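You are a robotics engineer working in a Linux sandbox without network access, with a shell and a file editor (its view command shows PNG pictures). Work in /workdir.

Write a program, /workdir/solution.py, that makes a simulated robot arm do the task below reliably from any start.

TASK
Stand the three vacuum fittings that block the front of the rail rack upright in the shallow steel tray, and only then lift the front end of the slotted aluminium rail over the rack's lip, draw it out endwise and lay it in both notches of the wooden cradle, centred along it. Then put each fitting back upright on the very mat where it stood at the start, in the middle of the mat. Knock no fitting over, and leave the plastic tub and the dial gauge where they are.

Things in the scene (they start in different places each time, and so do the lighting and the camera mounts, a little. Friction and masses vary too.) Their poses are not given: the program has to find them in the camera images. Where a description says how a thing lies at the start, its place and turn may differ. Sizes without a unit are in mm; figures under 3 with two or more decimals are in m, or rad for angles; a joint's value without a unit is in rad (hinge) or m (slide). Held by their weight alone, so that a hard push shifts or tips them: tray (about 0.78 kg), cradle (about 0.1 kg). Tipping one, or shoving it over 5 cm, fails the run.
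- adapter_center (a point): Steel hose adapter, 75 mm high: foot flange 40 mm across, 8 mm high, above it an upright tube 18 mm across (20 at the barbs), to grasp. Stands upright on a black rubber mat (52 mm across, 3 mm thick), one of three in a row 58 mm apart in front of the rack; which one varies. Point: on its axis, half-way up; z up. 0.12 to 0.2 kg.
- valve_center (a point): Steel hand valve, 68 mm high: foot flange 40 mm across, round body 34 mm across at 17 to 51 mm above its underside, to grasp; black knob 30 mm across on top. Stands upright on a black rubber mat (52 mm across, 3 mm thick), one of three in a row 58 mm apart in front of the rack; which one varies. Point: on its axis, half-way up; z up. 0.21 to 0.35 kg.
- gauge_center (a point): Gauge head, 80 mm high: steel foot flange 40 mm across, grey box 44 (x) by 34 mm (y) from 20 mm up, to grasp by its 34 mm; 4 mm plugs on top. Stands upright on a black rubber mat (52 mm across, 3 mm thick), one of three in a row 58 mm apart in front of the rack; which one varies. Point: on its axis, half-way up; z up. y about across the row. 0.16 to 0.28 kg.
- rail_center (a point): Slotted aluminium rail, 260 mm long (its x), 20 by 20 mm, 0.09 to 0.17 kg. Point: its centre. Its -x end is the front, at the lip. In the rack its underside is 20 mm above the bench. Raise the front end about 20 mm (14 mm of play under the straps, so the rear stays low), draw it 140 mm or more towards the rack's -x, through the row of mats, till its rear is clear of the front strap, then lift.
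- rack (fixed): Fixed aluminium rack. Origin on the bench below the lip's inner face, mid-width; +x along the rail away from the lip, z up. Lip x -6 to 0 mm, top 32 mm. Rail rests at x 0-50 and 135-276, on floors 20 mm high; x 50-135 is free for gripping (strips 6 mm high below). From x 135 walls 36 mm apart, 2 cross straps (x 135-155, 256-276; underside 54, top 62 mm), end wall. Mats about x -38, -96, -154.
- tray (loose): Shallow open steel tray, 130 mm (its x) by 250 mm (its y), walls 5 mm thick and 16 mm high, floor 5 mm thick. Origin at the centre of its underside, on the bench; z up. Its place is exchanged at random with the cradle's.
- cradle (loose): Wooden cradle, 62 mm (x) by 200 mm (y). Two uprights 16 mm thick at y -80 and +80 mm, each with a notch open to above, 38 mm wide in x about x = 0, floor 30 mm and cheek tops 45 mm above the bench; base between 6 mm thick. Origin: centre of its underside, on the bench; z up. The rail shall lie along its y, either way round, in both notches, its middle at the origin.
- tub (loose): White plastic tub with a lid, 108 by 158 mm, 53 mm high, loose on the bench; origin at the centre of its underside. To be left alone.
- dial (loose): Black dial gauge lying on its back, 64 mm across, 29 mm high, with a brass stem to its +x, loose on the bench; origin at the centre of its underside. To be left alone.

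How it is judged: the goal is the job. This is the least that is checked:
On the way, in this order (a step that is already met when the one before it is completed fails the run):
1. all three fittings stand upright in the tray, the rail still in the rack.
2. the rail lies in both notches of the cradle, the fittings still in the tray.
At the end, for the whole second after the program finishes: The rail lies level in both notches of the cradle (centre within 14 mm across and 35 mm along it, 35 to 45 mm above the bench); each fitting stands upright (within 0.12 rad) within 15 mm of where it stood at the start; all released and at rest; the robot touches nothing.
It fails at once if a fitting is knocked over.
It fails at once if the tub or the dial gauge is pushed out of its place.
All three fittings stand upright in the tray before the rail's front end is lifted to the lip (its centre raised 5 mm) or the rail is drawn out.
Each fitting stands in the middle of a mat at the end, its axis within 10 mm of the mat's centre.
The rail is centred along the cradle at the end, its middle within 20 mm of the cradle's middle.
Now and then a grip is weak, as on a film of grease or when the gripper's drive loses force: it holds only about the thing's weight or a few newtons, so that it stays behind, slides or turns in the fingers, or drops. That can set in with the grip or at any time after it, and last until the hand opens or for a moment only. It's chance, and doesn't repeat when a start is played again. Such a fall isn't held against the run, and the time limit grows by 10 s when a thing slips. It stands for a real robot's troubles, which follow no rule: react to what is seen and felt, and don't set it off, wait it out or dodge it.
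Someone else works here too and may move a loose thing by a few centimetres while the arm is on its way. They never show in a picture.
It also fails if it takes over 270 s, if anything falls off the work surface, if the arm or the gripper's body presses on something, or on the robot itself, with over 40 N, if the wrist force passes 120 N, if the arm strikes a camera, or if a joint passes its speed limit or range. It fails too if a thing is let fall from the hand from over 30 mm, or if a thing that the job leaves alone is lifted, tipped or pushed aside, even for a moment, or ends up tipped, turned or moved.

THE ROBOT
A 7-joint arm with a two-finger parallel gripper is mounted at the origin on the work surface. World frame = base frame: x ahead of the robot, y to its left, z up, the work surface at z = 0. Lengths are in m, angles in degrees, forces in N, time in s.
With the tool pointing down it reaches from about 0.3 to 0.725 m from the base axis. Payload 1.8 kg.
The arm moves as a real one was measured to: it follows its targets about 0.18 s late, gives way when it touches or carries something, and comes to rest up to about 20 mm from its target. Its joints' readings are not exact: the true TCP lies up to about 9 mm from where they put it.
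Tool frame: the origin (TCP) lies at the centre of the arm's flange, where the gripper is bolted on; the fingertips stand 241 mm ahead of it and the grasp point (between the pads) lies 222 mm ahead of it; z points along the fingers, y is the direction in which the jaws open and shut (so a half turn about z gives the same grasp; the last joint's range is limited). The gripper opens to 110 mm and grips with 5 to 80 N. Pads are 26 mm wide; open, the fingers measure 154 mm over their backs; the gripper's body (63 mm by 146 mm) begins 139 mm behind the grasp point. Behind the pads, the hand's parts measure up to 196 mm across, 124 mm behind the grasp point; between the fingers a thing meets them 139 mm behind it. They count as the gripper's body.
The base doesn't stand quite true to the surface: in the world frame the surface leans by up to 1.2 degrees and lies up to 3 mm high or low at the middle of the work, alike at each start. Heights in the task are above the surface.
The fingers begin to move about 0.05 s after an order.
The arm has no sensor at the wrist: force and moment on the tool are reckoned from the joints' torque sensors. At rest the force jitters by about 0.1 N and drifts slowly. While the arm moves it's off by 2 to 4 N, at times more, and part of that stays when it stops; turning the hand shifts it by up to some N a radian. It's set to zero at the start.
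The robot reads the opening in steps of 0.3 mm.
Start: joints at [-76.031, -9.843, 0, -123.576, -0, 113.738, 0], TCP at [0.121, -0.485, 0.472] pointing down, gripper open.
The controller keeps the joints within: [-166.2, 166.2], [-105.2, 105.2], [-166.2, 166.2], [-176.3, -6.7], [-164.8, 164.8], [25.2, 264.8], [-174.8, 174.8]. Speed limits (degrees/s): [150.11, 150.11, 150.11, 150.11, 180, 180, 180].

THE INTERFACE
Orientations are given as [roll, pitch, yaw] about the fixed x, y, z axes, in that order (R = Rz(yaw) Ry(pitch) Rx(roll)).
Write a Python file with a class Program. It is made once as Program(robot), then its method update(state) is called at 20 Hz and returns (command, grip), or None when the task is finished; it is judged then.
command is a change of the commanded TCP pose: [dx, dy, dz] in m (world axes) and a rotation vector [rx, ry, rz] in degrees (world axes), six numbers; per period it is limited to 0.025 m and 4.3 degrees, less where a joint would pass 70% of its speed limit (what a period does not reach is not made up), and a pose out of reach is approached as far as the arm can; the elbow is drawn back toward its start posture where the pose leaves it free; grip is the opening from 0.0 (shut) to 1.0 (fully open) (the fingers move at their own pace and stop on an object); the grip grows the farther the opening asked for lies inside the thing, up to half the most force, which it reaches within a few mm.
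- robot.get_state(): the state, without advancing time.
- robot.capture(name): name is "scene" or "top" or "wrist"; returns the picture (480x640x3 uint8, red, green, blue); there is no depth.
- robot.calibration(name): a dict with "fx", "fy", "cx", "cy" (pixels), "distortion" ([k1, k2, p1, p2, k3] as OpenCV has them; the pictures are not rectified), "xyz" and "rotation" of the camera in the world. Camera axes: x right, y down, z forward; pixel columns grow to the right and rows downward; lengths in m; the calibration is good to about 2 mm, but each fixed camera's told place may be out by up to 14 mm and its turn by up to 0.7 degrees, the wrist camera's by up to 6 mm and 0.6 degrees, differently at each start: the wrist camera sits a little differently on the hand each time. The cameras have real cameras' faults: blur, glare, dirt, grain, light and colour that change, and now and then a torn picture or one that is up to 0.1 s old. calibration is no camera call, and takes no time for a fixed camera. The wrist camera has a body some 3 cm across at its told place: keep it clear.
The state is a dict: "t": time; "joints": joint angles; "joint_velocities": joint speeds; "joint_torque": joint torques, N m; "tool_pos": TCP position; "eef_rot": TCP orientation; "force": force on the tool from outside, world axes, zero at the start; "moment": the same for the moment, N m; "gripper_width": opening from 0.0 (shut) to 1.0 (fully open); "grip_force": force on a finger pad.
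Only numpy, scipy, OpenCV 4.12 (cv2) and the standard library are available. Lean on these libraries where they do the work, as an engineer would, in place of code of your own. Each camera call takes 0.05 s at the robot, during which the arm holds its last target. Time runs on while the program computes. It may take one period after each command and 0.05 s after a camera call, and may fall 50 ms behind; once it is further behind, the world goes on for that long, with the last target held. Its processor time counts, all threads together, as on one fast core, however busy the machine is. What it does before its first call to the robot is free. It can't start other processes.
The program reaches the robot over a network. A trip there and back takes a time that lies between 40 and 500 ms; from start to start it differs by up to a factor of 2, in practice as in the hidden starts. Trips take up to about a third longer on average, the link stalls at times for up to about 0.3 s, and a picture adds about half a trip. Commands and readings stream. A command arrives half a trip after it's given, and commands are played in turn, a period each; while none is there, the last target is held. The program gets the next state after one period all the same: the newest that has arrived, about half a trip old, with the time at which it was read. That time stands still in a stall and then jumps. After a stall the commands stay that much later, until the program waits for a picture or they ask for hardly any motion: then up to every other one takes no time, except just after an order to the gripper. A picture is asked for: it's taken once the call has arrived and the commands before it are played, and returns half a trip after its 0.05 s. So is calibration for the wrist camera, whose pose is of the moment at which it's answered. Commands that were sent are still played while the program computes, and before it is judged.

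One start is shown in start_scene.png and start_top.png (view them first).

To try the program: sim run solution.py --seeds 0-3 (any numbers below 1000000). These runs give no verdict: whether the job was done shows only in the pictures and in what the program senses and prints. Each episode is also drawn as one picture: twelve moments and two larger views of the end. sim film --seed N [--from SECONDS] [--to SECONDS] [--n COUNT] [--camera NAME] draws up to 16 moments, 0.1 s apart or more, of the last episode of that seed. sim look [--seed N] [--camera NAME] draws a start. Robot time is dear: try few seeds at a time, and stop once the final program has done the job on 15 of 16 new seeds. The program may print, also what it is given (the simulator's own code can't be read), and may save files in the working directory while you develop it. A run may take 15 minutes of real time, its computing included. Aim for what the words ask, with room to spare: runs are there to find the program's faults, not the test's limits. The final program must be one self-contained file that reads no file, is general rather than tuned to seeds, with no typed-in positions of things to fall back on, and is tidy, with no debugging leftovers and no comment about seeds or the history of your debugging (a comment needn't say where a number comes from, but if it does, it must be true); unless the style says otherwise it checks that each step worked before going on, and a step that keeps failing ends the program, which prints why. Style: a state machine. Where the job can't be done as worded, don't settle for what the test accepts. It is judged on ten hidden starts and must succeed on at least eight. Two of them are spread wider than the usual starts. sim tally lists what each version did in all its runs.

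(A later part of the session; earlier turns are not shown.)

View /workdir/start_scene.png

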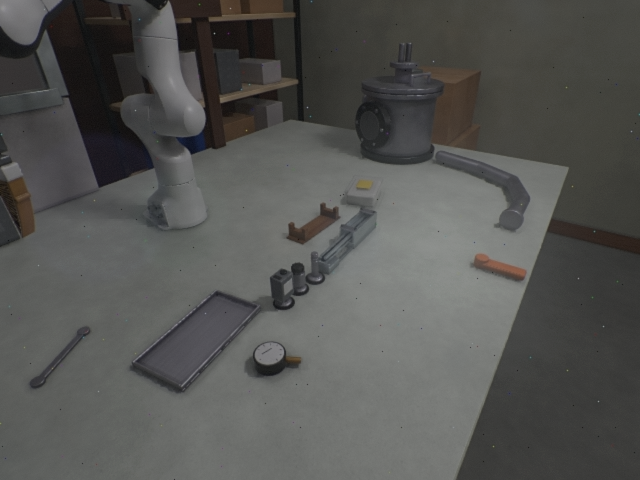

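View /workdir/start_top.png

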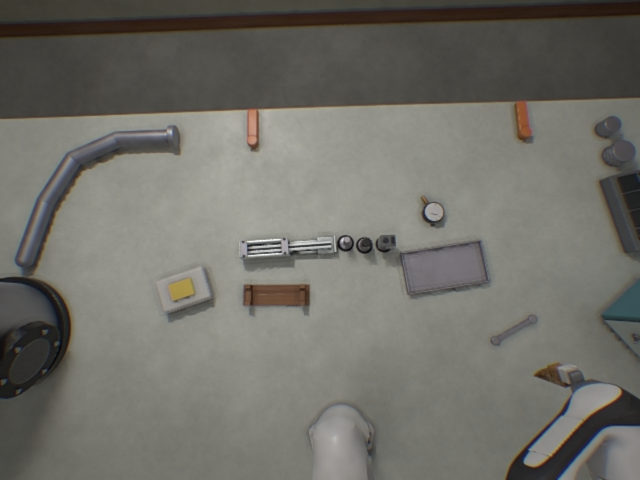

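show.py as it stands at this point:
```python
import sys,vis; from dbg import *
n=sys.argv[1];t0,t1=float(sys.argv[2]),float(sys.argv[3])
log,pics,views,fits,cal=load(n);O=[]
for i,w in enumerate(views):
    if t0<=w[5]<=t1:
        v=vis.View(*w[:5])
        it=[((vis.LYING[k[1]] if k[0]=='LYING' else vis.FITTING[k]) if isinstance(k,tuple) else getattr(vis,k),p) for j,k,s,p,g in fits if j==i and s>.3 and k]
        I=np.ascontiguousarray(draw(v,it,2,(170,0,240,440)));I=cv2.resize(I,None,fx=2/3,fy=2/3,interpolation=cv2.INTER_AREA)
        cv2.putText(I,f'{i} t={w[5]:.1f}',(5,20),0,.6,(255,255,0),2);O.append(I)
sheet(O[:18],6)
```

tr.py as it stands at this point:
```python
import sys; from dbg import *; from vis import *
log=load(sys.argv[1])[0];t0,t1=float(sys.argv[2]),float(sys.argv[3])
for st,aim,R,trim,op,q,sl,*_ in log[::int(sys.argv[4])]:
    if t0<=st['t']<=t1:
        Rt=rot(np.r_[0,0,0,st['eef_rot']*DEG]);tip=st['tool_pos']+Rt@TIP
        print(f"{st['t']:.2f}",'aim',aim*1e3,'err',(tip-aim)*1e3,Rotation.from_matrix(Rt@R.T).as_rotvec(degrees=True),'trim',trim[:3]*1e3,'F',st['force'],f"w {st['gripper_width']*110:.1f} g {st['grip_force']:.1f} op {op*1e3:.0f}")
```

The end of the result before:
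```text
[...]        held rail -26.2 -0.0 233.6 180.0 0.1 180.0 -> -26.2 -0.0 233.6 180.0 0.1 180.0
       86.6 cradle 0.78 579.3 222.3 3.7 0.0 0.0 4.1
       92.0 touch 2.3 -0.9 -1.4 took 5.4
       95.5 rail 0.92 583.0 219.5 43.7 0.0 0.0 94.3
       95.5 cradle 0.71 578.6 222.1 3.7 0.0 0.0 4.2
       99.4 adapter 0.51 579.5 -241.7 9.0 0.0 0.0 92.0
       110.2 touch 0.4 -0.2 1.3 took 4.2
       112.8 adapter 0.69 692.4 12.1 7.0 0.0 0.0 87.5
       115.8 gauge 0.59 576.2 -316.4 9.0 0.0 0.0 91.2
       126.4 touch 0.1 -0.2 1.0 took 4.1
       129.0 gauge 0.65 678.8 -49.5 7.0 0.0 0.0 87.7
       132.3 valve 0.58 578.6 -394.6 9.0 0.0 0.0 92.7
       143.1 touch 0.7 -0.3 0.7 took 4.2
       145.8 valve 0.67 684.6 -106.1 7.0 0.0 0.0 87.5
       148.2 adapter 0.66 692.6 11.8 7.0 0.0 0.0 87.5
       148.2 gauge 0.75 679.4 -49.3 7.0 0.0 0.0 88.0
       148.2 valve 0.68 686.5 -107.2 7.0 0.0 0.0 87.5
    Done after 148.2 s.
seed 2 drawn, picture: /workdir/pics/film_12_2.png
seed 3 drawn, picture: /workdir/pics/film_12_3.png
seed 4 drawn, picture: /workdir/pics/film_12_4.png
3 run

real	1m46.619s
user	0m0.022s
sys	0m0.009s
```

```bash
cd /workdir; python3 show.py 16508 46 117; python3 tr.py 16508 65 72 3; echo; python3 tr.py 40560 75 84 4; echo; python3 tr.py 40560 27 33 3; python3 fitarm.py 6158 16508 40560
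```

View /workdir/m.png

View /workdir/pics/film_12_3.png

```text
65.11 aim [549.8 210.4  26.2] err [-0.3 -0.2 -0.6] [ 0.1  0.1 -0.1] trim [0. 0. 0.] F [-1.7 -1.3 -1.3] w 46.1 g 0.0 op 46
65.24 aim [549.8 210.4  26.2] err [-0.2 -0.1 -0.6] [ 0.1  0.1 -0.1] trim [0. 0. 0.] F [-1.3 -1.5 -1.1] w 46.1 g 0.0 op 0
65.40 aim [549.8 210.4  26.2] err [-0.1 -0.1 -0.6] [ 0.1  0.1 -0.1] trim [0. 0. 0.] F [-1.5 -1.4 -1.5] w 46.1 g 0.0 op 0
65.53 aim [549.8 210.4  26.2] err [-0.1 -0.1 -0.6] [ 0.1  0.1 -0.1] trim [0. 0. 0.] F [-1.7 -1.3 -1.6] w 43.0 g 0.0 op 0
65.67 aim [549.8 210.4  26.2] err [ 0.  -0.1 -0.5] [ 0.1  0.  -0.1] trim [0. 0. 0.] F [-0.9 -1.4 -1.3] w 17.8 g 40.0 op 0
65.86 aim [550.  210.4  27.6] err [-0.2 -0.1 -1.9] [0.6 0.1 0. ] trim [0. 0. 0.] F [-0.5 -1.3 -0.2] w 17.8 g 40.0 op 0
65.99 aim [550.5 210.5  30.9] err [-0.6 -0.2 -5.3] [1.9 0.2 0.2] trim [0. 0. 0.] F [-0.1 -1.1  0.1] w 17.8 g 40.0 op 0
66.12 aim [551.  210.6  34.3] err [-1.1 -0.3 -8.6] [3.3 0.3 0.3] trim [0. 0. 0.] F [-0.6 -1.6  0.7] w 17.8 g 40.0 op 0
66.30 aim [551.2 210.6  35.6] err [-0.7 -0.7 -9.6] [3.6 0.2 0.4] trim [0. 0. 0.] F [-1.  -1.3 -1.6] w 17.8 g 40.0 op 0
66.45 aim [551.2 210.6  35.6] err [-0.6 -0.8 -7.1] [2.8 0.3 0.3] trim [0. 0. 0.] F [ 0.8 -0.8 -1.8] w 17.8 g 40.0 op 0
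66.60 aim [551.2 210.6  35.6] err [-0.3  0.1 -3.2] [1.5 0.2 0.2] trim [0. 0. 0.] F [-0.8 -0.6 -1.6] w 17.8 g 40.0 op 0
66.76 aim [551.2 210.6  35.6] err [-0.3  1.9  0. ] [0.5 0.  0.1] trim [0. 0. 0.] F [-0.6 -1.2 -2.8] w 17.8 g 40.0 op 0
66.89 aim [551.2 210.6  35.6] err [-0.4  2.8  0.8] [0.3 0.  0.1] trim [0. 0. 0.] F [-0.8 -0.8 -3.6] w 17.8 g 40.0 op 0
67.05 aim [551.3 209.9  35.6] err [-0.1  2.2  0.8] [ 0.3  0.  -0. ] trim [0. 0. 0.] F [ 0.6 -1.4 -2.9] w 17.8 g 40.0 op 0
67.20 aim [551.5 207.8  35.8] err [0.  3.6 0.6] [ 0.2  0.  -0.1] trim [0. 0. 0.] F [ 1.  -1.3 -3.4] w 17.8 g 40.0 op 0
67.34 aim [551.7 204.2  36. ] err [-0.2  7.1  0.4] [ 0.2  0.  -0.1] trim [0. 0. 0.] F [ 1.  -1.4 -3.2] w 17.8 g 40.0 op 0
67.46 aim [552.1 199.3  36.3] err [-0.6 12.   0.1] [ 0.2  0.  -0.1] trim [0. 0. 0.] F [ 0.9 -1.6 -3.4] w 17.8 g 40.0 op 0
67.46 aim [552.6 193.2  36.8] err [-1.1 18.1 -0.4] [ 0.2  0.  -0.1] trim [0. 0. 0.] F [ 0.9 -1.6 -3.4] w 17.8 g 40.0 op 0
67.78 aim [553.1 186.   37.3] err [-0.4 22.2 -0.8] [ 0.1  0.  -0.1] trim [0. 0. 0.] F [-0.  -1.  -3.1] w 17.8 g 40.0 op 0
67.95 aim [553.8 177.8  37.8] err [-0.2 28.1 -1.4] [ 0.1 -0.  -0.1] trim [0. 0. 0.] F [-0.5 -0.8 -3. ] w 19.1 g 10.0 op 0
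68.09 aim [554.  174.9  38. ] err [ 0.1 29.4 -1.7] [ 0. -0. -0.] trim [0. 0. 0.] F [ 0.   0.5 -2.6] w 17.1 g 40.0 op 0
68.26 aim [554.  174.9  38. ] err [ 1.2 24.3 -1.8] [-0. -0.  0.] trim [0. 0. 0.] F [ 0.7  0.2 -1.6] w 17.1 g 40.0 op 0
68.39 aim [554.  174.9  38. ] err [ 2.2 18.  -1.6] [-0.1 -0.1  0. ] trim [0. 0. 0.] F [-0.3 -0.2 -2.1] w 17.1 g 40.0 op 0
68.54 aim [554.  174.9  38. ] err [ 3.1  9.8 -1. ] [-0.1 -0.1  0. ] trim [0. 0. 0.] F [-0.8 -0.2 -3.2] w 17.1 g 40.0 op 0
68.70 aim [554.  174.9  38. ] err [ 3.7  1.4 -0.5] [-0.2 -0.  -0. ] trim [0. 0. 0.] F [-0.1 -0.2 -3.6] w 17.1 g 40.0 op 0
68.82 aim [554.  174.9  38. ] err [ 3.6 -1.1 -0.3] [-0.2 -0.  -0. ] trim [0. 0. 0.] F [ 0.7 -0.6 -1.7] w 17.1 g 40.0 op 0
68.99 aim [554.1 174.9  37.4] err [ 3.3 -1.2  0.3] [-0.2 -0.  -0. ] trim [0. 0. 0.] F [ 0.7 -1.4 -2.2] w 17.1 g 40.0 op 0
69.13 aim [554.6 174.7  34.5] err [ 2.7 -1.   3.2] [-0.2 -0.  -0. ] trim [0. 0. 0.] F [ 0.8 -1.5 -1.9] w 17.1 g 40.0 op 0
69.30 aim [555.4 174.4  29.9] err [ 2.  -0.7  7.8] [-0.2 -0.  -0. ] trim [0. 0. 0.] F [ 1.3 -2.  -2.4] w 17.1 g 40.0 op 0
69.43 aim [556.2 174.1  24.8] err [ 1.1 -0.4 12.9] [-0.2 -0.1 -0. ] trim [0. 0. 0.] F [ 1.1 -1.5 -2.3] w 17.1 g 40.0 op 0
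69.57 aim [557.  173.8  20.6] err [ 0.4 -0.1 16.7] [-0.1 -0.1 -0. ] trim [0. 0. 0.] F [ 1.1 -2.  -2.9] w 17.1 g 40.0 op 0
69.76 aim [557.3 173.7  18.4] err [ 0.3  0.3 18. ] [-0.1 -0.2  0. ] trim [0. 0. 0.] F [ 0.2 -0.8  0.2] w 17.1 g 40.0 op 0
69.91 aim [557.4 173.7  18.2] err [ 1.5  0.7 18. ] [-0.  -0.4  0. ] trim [0. 0. 0.] F [-0.3 -0.7  3.5] w 17.1 g 40.0 op 0
70.04 aim [557.4 173.7  18.2] err [ 2.5  0.9 17.9] [ 0.  -0.6  0.1] trim [0. 0. 0.] F [-1.8 -0.8  4.8] w 17.1 g 40.0 op 0
70.20 aim [557.4 173.7  18.2] err [ 3.3  1.  17.8] [ 0.1 -0.7  0.1] trim [0. 0. 0.] F [-1.  -0.7  5.2] w 17.1 g 40.0 op 0
70.35 aim [557.4 173.7  18.2] err [ 3.5  1.  17.8] [ 0.1 -0.7  0.1] trim [0. 0. 0.] F [-0.6 -1.3  5.8] w 17.1 g 40.0 op 0
70.48 aim [557.4 173.7  18.2] err [ 3.5  1.  17.8] [ 0.1 -0.7  0.1] trim [0. 0. 0.] F [-0.5 -1.4  5.9] w 17.1 g 40.0 op 0
70.65 aim [560.9 174.7  36. ] err [-0.  0. -0.] [-0.  0.  0.] trim [0. 0. 0.] F [-0.6 -1.2  5.7] w 17.1 g 40.0 op 0
70.79 aim [560.9 174.7  36. ] err [-0.  0. -0.] [-0.  0.  0.] trim [0. 0. 0.] F [-0.6 -1.3  5.9] w 17.1 g 40.0 op 46
70.93 aim [560.9 174.7  36. ] err [0.1 0.  0.1] [ 0. -0. -0.] trim [0. 0. 0.] F [-0.9 -1.3  4.7] w 17.1 g 40.0 op 46
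71.08 aim [560.9 174.7  36. ] err [0.6 0.2 0.5] [ 0.  -0.1  0. ] trim [0. 0. 0.] F [ 1.5 -1.9 -1. ] w 26.0 g 0.0 op 46
71.22 aim [560.9 174.7  39.4] err [ 0.6  0.2 -2.9] [ 0.  -0.1  0. ] trim [0. 0. 0.] F [ 1.1 -2.2 -1.7] w 45.1 g 0.0 op 46
71.39 aim [560.9 174.7  55.6] err [  0.6   0.2 -19. ] [ 0.  -0.1  0. ] trim [0. 0. 0.] F [ 0.4 -1.6 -2. ] w 46.1 g 0.0 op 46
71.56 aim [560.9 174.7  78.9] err [  0.6   0.2 -42.3] [ 0.  -0.1  0. ] trim [0. 0. 0.] F [ 0.2 -1.5 -1.4] w 46.1 g 0.0 op 46
71.70 aim [560.9 174.7  99.8] err [  0.4   0.1 -63. ] [-0. -0. -0.] trim [0. 0. 0.] F [ 0.6 -1.1 -1.9] w 46.1 g 0.0 op 46
71.79 aim [560.9 174.7 109.9] err [  0.3  -0.2 -70.6] [-0.1  0.1 -0. ] trim [0. 0. 0.] F [-1.8 -1.  -3.4] w 46.1 g 0.0 op 46

75.17 aim [695.  163.4  28. ] err [-0.  -0.6 -1.3] [-0.1  0.   0.1] trim [0. 0. 0.] F [1.7 1.6 0.5] w 46.1 g 0.0 op 0
75.35 aim [695.  163.4  28. ] err [-0.  -0.6 -1.3] [-0.1  0.   0. ] trim [0. 0. 0.] F [1.7 1.4 0.7] w 46.1 g 0.0 op 0
75.58 aim [695.  163.4  28. ] err [-0.  -0.6 -1.4] [-0.1  0.   0. ] trim [0. 0. 0.] F [1.6 1.7 0.8] w 46.1 g 0.0 op 0
75.78 aim [695.  163.4  28. ] err [ 0.1 -0.6 -1.3] [-0.1  0.   0. ] trim [0. 0. 0.] F [1.2 1.8 2.1] w 17.8 g 40.0 op 0
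75.97 aim [695.5 163.3  29.3] err [-0.4 -0.5 -2.7] [ 0.6 -0.  -0.1] trim [0. 0. 0.] F [1.  2.  1.4] w 17.8 g 40.0 op 0
76.17 aim [697.2 163.   33.7] err [-2.  -0.2 -7.1] [ 2.6 -0.1 -0.5] trim [0. 0. 0.] F [0.9 1.7 1.7] w 17.8 g 40.0 op 0
76.32 aim [698.2 162.9  36.5] err [-3.1  0.  -9.9] [ 3.9 -0.2 -0.8] trim [0. 0. 0.] F [0.9 1.7 2.3] w 17.8 g 40.0 op 0
76.58 aim [698.3 162.9  36.6] err [-2.8 -0.5 -9.8] [ 3.7 -0.3 -0.8] trim [0. 0. 0.] F [0.6 1.6 0.1] w 17.8 g 40.0 op 0
76.78 aim [698.3 162.9  36.6] err [-3.1 -1.5 -5.7] [ 2.7 -0.1 -0.6] trim [0. 0. 0.] F [-0.6  2.5 -1.5] w 17.8 g 40.0 op 0
76.94 aim [698.3 162.9  36.6] err [-3.5 -0.1 -0.1] [ 1.3  0.1 -0.2] trim [0. 0. 0.] F [-0.2  2.  -0.9] w 17.8 g 40.0 op 0
77.17 aim [698.3 162.9  36.6] err [-2.5  2.6  3.1] [ 0.3 -0.   0. ] trim [0. 0. 0.] F [ 0.4  1.7 -1.4] w 17.8 g 40.0 op 0
77.34 aim [698.3 162.9  36.6] err [-2.   1.3  2.2] [ 0.2  0.  -0. ] trim [ 1.7 -1.8 -2.1] F [-0.7  1.7 -0.2] w 17.8 g 40.0 op 0
77.52 aim [698.3 162.9  36.6] err [-1.7  0.3  1.5] [ 0.2  0.  -0.1] trim [ 1.7 -1.8 -2.1] F [ 0.1  1.9 -0.7] w 17.8 g 40.0 op 0
77.77 aim [698.3 162.9  36.6] err [-1.5  0.3  1.7] [ 0.2  0.  -0.1] trim [ 1.7 -1.8 -2.1] F [-0.3  1.7 -0.7] w 17.8 g 40.0 op 0
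77.92 aim [698.3 162.9  36.6] err [-1.4  0.3  1.7] [ 0.2  0.  -0.1] trim [ 1.7 -1.8 -2.1] F [ 0.1  1.6 -0.9] w 17.8 g 40.0 op 0
78.16 aim [698.3 162.9  36.6] err [-0.2 -1.4  0.3] [ 0.   0.  -0.2] trim [ 1.7 -1.8 -2.1] F [ 0.5  0.3 -1.1] w 17.8 g 40.0 op 0
78.35 aim [698.3 162.5  36.6] err [ 0.5 -1.   0.5] [ 0.  -0.  -0.2] trim [ 1.7 -1.8 -2.1] F [ 1.2  2.7 -0.8] w 17.8 g 40.0 op 0
78.56 aim [698.1 160.   36.8] err [0.6 1.6 0.4] [ 0.  -0.  -0.2] trim [ 1.7 -1.7 -2.1] F [ 1.3  3.  -1. ] w 17.8 g 40.0 op 0
78.77 aim [697.9 155.   37.1] err [0.8 6.6 0. ] [ 0.  -0.  -0.2] trim [ 1.6 -1.6 -2. ] F [ 1.1  2.4 -1.1] w 17.8 g 40.0 op 0
78.95 aim [697.6 147.7  37.6] err [ 1.2 13.7 -0.5] [ 0.  -0.  -0.2] trim [ 1.5 -1.5 -1.8] F [ 1.3  2.9 -0.8] w 17.8 g 40.0 op 0
79.17 aim [697.2 138.3  38.2] err [ 2.2 20.7 -1. ] [-0.1 -0.1 -0.1] trim [ 1.3 -1.4 -1.7] F [ 1.   2.5 -0.3] w 17.8 g 40.0 op 0
79.37 aim [696.8 127.2  39. ] err [ 4.3 27.4 -1.7] [-0.1 -0.2 -0. ] trim [ 1.2 -1.2 -1.5] F [1.1 2.6 0.2] w 17.8 g 40.0 op 0
79.57 aim [696.3 114.8  39.9] err [ 6.6 32.4 -3.3] [-0.1 -0.2 -0. ] trim [ 1.1 -1.1 -1.3] F [1.6 2.3 0. ] w 17.8 g 40.0 op 0
79.76 aim [695.7 101.4  40.8] err [ 7.7 36.5 -4. ] [-0.  -0.2 -0.1] trim [ 0.9 -0.9 -1.1] F [ 1.1  0.4 -0.7] w 17.8 g 40.0 op 0
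79.97 aim [695.1  87.5  41.7] err [ 7.4 38.5 -4.7] [-0.  -0.1 -0.1] trim [ 0.8 -0.8 -1. ] F [ 1.7  2.8 -0.7] w 17.8 g 40.0 op 0
80.12 aim [694.5  73.6  42.7] err [ 7.4 42.2 -5.3] [-0.1 -0.1 -0. ] trim [ 0.7 -0.7 -0.9] F [ 0.9  2.5 -1.5] w 17.8 g 40.0 op 0
80.38 aim [694.   60.2  43.6] err [ 7.1 38.4 -5.1] [-0.2 -0.1 -0. ] trim [ 0.6 -0.6 -0.8] F [0.  3.1 0.1] w 17.8 g 40.0 op 0
80.53 aim [693.4  47.6  44.4] err [ 7.  39.6 -5. ] [-0.2 -0.1 -0. ] trim [ 0.5 -0.6 -0.7] F [0.4 2.1 0.1] w 17.8 g 40.0 op 0
80.77 aim [693.   36.4  45.2] err [ 6.6 34.3 -4.3] [-0.3 -0.1  0. ] trim [ 0.5 -0.5 -0.6] F [ 1.7  0.6 -1.7] w 17.8 g 40.0 op 0
80.97 aim [692.6  26.9  45.8] err [ 6.2 30.3 -3.9] [-0.3 -0.1  0. ] trim [ 0.4 -0.4 -0.5] F [-1.   2.9 -0.1] w 17.8 g 40.0 op 0
81.17 aim [692.3  19.4  46.4] err [ 5.8 24.9 -3.4] [-0.3 -0.1  0. ] trim [ 0.4 -0.4 -0.5] F [ 2.9  1.8 -2.1] w 17.8 g 40.0 op 0
81.32 aim [692.   14.2  46.7] err [ 5.5 22.2 -3.2] [-0.3 -0.1  0. ] trim [ 0.4 -0.4 -0.5] F [ 1.   2.  -1.6] w 17.8 g 40.0 op 0
81.57 aim [691.9  11.5  46.9] err [ 4.8 13.2 -2.4] [-0.3 -0.1  0. ] trim [ 0.4 -0.4 -0.5] F [ 1.9  2.9 -0.1] w 17.8 g 40.0 op 0
81.77 aim [691.9  11.1  46.9] err [ 4.4  6.6 -1.9] [-0.3 -0.1  0. ] trim [ 0.4 -0.4 -0.5] F [ 0.5  0.6 -0.1] w 17.8 g 40.0 op 0
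81.96 aim [691.9  11.1  46.9] err [ 4.   2.  -1.5] [-0.3 -0.1  0. ] trim [ 0.4 -0.4 -0.5] F [1.4 1.9 0.4] w 17.8 g 40.0 op 0
82.15 aim [691.9  11.1  46.9] err [ 3.8 -0.1 -1.3] [-0.3 -0.1  0.1] trim [ 0.4 -0.4 -0.5] F [ 0.9  2.4 -0.8] w 17.8 g 40.0 op 0
82.38 aim [691.9  11.1  46.9] err [ 3.7 -0.2 -1.3] [-0.3 -0.1  0.1] trim [ 0.4 -0.4 -0.5] F [ 0.8  2.3 -0.4] w 17.8 g 40.0 op 0
83.17 aim [691.9  11.1  54.4] err [ 3.7 -0.2 -8.8] [-0.3 -0.1  0.1] trim [ 0.3 -0.4 -0.4] F [ 1.2  2.4 -1.2] w 17.8 g 40.0 op 0
83.36 aim [691.9  11.1  80.7] err [  3.7  -0.2 -35.1] [-0.3 -0.1  0.1] trim [ 0.3 -0.3 -0.3] F [ 1.1  2.3 -1.3] w 17.8 g 40.0 op 0
83.51 aim [691.3  12.2 105.6] err [  4.3  -1.3 -59.9] [-0.3 -0.1  0.1] trim [ 0.2 -0.2 -0.3] F [ 1.7  2.3 -1. ] w 17.8 g 40.0 op 0
83.77 aim [684.5  25.7 111. ] err [  9.9 -15.  -55.1] [-0.5  0.1 -0.2] trim [ 0.2 -0.2 -0.2] F [ 1.   1.1 -3.5] w 17.8 g 40.0 op 0
83.93 aim [670.8  52.7 111. ] err [ 23.7 -42.5 -31.7] [-1.   0.1 -0.8] trim [ 0.1 -0.1 -0.2] F [-0.4  2.1 -0.6] w 17.8 g 40.0 op 0

27.00 aim [ 576.8 -398.4   47.4] err [ 1.2  0.7 43.2] [-0.2 -0.1 -0.2] trim [0. 0. 0.] F [ 1.5  1.6 -2.9] w 31.1 g 40.0 op 0
27.14 aim [ 576.8 -398.4   42.2] err [ 0.9  0.6 35.2] [-0.2 -0.  -0.2] trim [0. 0. 0.] F [ 1.9  2.  -2.4] w 31.1 g 40.0 op 0
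27.29 aim [ 576.8 -398.4   40.8] err [ 0.6  0.6 23.4] [-0.2  0.  -0.2] trim [0. 0. 0.] F [ 1.   2.6 -1.9] w 31.1 g 40.0 op 0
27.44 aim [ 576.8 -398.4   40.8] err [ 0.5  0.7 12.5] [-0.2  0.  -0.1] trim [0. 0. 0.] F [ 0.3  1.1 -2.5] w 31.1 g 40.0 op 0
27.58 aim [ 576.8 -398.4   40.8] err [0.5 0.8 5.1] [-0.2  0.1 -0.1] trim [0. 0. 0.] F [ 0.7  1.5 -2.3] w 31.1 g 40.0 op 0
27.72 aim [ 576.8 -398.4   40.8] err [0.5 0.8 1.3] [-0.2  0.1 -0.1] trim [0. 0. 0.] F [ 2.1  0.6 -2.9] w 31.1 g 40.0 op 0
27.88 aim [ 576.8 -398.4   40.8] err [0.7 0.7 0.4] [-0.2  0.1 -0.1] trim [0. 0. 0.] F [ 1.1  1.1 -2.6] w 31.1 g 40.0 op 0
28.03 aim [ 576.8 -398.4   40.8] err [0.8 0.5 0.4] [-0.2  0.  -0.1] trim [0. 0. 0.] F [ 0.5  0.7 -2.5] w 31.1 g 40.0 op 0
28.20 aim [ 576.8 -398.4   39.3] err [0.9 0.5 1.9] [-0.2  0.  -0. ] trim [0. 0. 0.] F [ 0.4  0.6 -3. ] w 31.1 g 40.0 op 0
28.33 aim [ 576.8 -398.4   35.4] err [0.8 0.5 5.9] [-0.2  0.  -0. ] trim [0. 0. 0.] F [ 0.7  0.6 -3. ] w 31.1 g 40.0 op 0
28.48 aim [ 576.8 -398.4   30.2] err [ 0.8  0.5 11. ] [-0.2  0.   0. ] trim [0. 0. 0.] F [ 0.8  0.2 -2.9] w 31.1 g 40.0 op 0
28.63 aim [ 576.8 -398.4   25.6] err [ 0.8  0.5 15.6] [-0.2  0.   0. ] trim [0. 0. 0.] F [ 0.6  0.3 -2.7] w 31.1 g 40.0 op 0
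28.77 aim [ 576.8 -398.4   23.1] err [ 0.9  0.5 17.9] [-0.2 -0.   0. ] trim [0. 0. 0.] F [ 0.6  1.  -2.3] w 31.1 g 40.0 op 0
28.95 aim [ 576.8 -398.4   22.8] err [ 0.9  0.5 14.6] [-0.2 -0.   0. ] trim [0. 0. 0.] F [-0.3  1.8 -1.2] w 31.1 g 40.0 op 0
29.06 aim [ 576.8 -398.4   22.8] err [ 0.7  0.6 10.8] [-0.2 -0.   0. ] trim [0. 0. 0.] F [ 2.7  3.5 -2.8] w 31.1 g 40.0 op 0
29.23 aim [ 576.8 -398.4   22.8] err [1.3 0.2 7.1] [-0.3 -0.1  0. ] trim [0. 0. 0.] F [0.4 2.1 0.2] w 31.1 g 40.0 op 0
29.40 aim [ 576.8 -398.4   22.8] err [1.3 0.2 7.1] [-0.3 -0.1  0. ] trim [0. 0. 0.] F [ 0.5  1.9 -0.6] w 31.1 g 40.0 op 0
29.52 aim [ 576.8 -398.4   22.8] err [1.3 0.2 7.1] [-0.3 -0.1  0. ] trim [0. 0. 0.] F [ 0.4  1.7 -0.7] w 31.1 g 40.0 op 0
29.68 aim [ 576.8 -398.4   21. ] err [1.3 0.2 8.9] [-0.3 -0.1  0. ] trim [0. 0. 0.] F [ 0.3  1.9 -0.5] w 31.1 g 40.0 op 0
29.84 aim [ 576.8 -398.4   16.9] err [ 1.3  0.2 13. ] [-0.3 -0.1  0. ] trim [0. 0. 0.] F [ 0.3  1.7 -0.4] w 31.1 g 40.0 op 0
30.00 aim [ 576.8 -398.4   16.8] err [ 1.3  0.2 13.1] [-0.3 -0.1  0. ] trim [0. 0. 0.] F [ 0.4  1.8 -0.4] w 31.1 g 40.0 op 0
30.15 aim [ 576.8 -398.4   16.8] err [ 1.3  0.2 13.1] [-0.3 -0.1  0. ] trim [0. 0. 0.] F [ 0.2  2.  -0.2] w 31.1 g 40.0 op 0
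30.30 aim [ 576.8 -398.4   16.8] err [ 1.3  0.2 13. ] [-0.3 -0.1  0. ] trim [0. 0. 0.] F [0.2 2.5 1.5] w 31.1 g 40.0 op 0
30.44 aim [ 576.8 -398.4   16.8] err [ 1.4  0.1 13. ] [-0.3 -0.1  0. ] trim [0. 0. 0.] F [0.4 2.7 1.1] w 31.1 g 40.0 op 0
30.60 aim [ 576.8 -398.4   16.8] err [ 1.4  0.1 13. ] [-0.3 -0.1  0. ] trim [0. 0. 0.] F [0.2 3.  1.1] w 31.1 g 40.0 op 0
30.70 aim [ 578.2 -398.3   29.9] err [ 0. -0. -0.] [-0.  0. -0.] trim [0. 0. 0.] F [0.2 3.1 1.2] w 31.1 g 40.0 op 0
30.90 aim [ 578.2 -398.3   29.9] err [ 0. -0. -0.] [-0.  0. -0.] trim [0. 0. 0.] F [0.2 3.2 1.2] w 31.1 g 40.0 op 60
31.02 aim [ 578.2 -398.3   29.9] err [ 0. -0. -0.] [-0.  0. -0.] trim [0. 0. 0.] F [0.1 3.1 1.2] w 31.1 g 40.0 op 60
31.20 aim [ 578.2 -398.3   29.9] err [0.6 0.5 0.3] [-0.  -0.   0.1] trim [0. 0. 0.] F [ 1.3  2.4 -1.9] w 35.9 g 0.0 op 60
31.34 aim [ 578.2 -398.3   33.3] err [ 1.3  1.4 -3.1] [ 0.  -0.1  0.2] trim [0. 0. 0.] F [ 1.1  1.2 -0.7] w 58.4 g 0.0 op 60
31.50 aim [ 578.2 -398.3   49.6] err [  1.4   1.5 -19.4] [ 0.  -0.1  0.2] trim [0. 0. 0.] F [ 0.7  0.9 -0.7] w 60.1 g 0.0 op 60
31.65 aim [ 578.2 -398.3   73.8] err [  1.3   1.4 -43.6] [ 0.  -0.1  0.2] trim [0. 0. 0.] F [ 0.4  0.6 -0.5] w 60.1 g 0.0 op 60
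31.75 aim [ 578.2 -398.3   96.9] err [  1.2   1.3 -66.7] [-0.  -0.   0.2] trim [0. 0. 0.] F [ 0.5  0.4 -1. ] w 60.1 g 0.0 op 60
31.91 aim [ 578.2 -398.3  110.5] err [  1.4   1.1 -78.2] [-0.   0.   0.2] trim [0. 0. 0.] F [ 1.1 -0.2 -0.6] w 60.1 g 0.0 op 60
32.09 aim [ 578.2 -398.3  112. ] err [  2.3   0.6 -62.3] [0.1 0.1 0.2] trim [0. 0. 0.] F [-0.6  1.1 -2.2] w 60.1 g 0.0 op 110
32.24 aim [ 578.2 -398.3  112. ] err [  3.1   0.3 -36. ] [0.  0.  0.2] trim [0. 0. 0.] F [ 0.9  0.9 -0.9] w 60.1 g 0.0 op 110
32.40 aim [ 578.2 -398.3  112. ] err [ 3.1  0.4 -9.6] [-0.1 -0.1  0.2] trim [0. 0. 0.] F [1.3 2.2 1. ] w 60.1 g 0.0 op 110
32.55 aim [ 578.2 -398.3  112. ] err [2.7 0.7 3.3] [-0.2 -0.3  0.1] trim [0. 0. 0.] F [1.3 1.2 1.4] w 76.8 g 0.0 op 110
32.68 aim [ 578.2 -398.3  112. ] err [2.2 0.9 4.3] [-0.1 -0.2  0.1] trim [0. 0. 0.] F [ 1.1  2.1 -0.2] w 107.6 g 0.0 op 110
32.85 aim [ 578.2 -398.3  112. ] err [1.8 1.1 4.2] [-0.1 -0.1  0.1] trim [0. 0. 0.] F [0.7 2.1 0.5] w 109.9 g 0.0 op 110
79 [-0.23 -0.32  0.3  -0.42  0.08  0.03] [1.29 1.69 2.46 0.46 0.36 0.35]
0.06 [ 0.88  0.57  0.77  0.45  0.8   0.74  0.31 -0.22 -1.13  0.03  0.77  0.21  0.17 -0.08  3.98  0.61] [-0.09 -0.08  0.48 -0.08 -0.01  0.01] [1.49 1.78 2.46 0.62 0.65 0.55]
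0.1 [ 0.88  0.59  0.87  0.55  0.85  0.75  0.33 -0.2  -1.09  0.03  0.67  0.2   0.17 -0.07  4.01  0.79] [-0.03 -0.03  0.52 -0.03  0.01 -0.01] [1.27 1.64 2.45 0.46 0.33 0.36]
0.2 [ 0.56  0.6   0.3   0.63  0.73  0.73  0.31 -0.18 -1.12 -0.02  0.63  0.16  0.14 -0.07  4.15  0.92] [ 0.04 -0.07  0.51 -0.05 -0.05 -0.02] [1.37 1.83 2.44 0.77 0.52 0.63]
```

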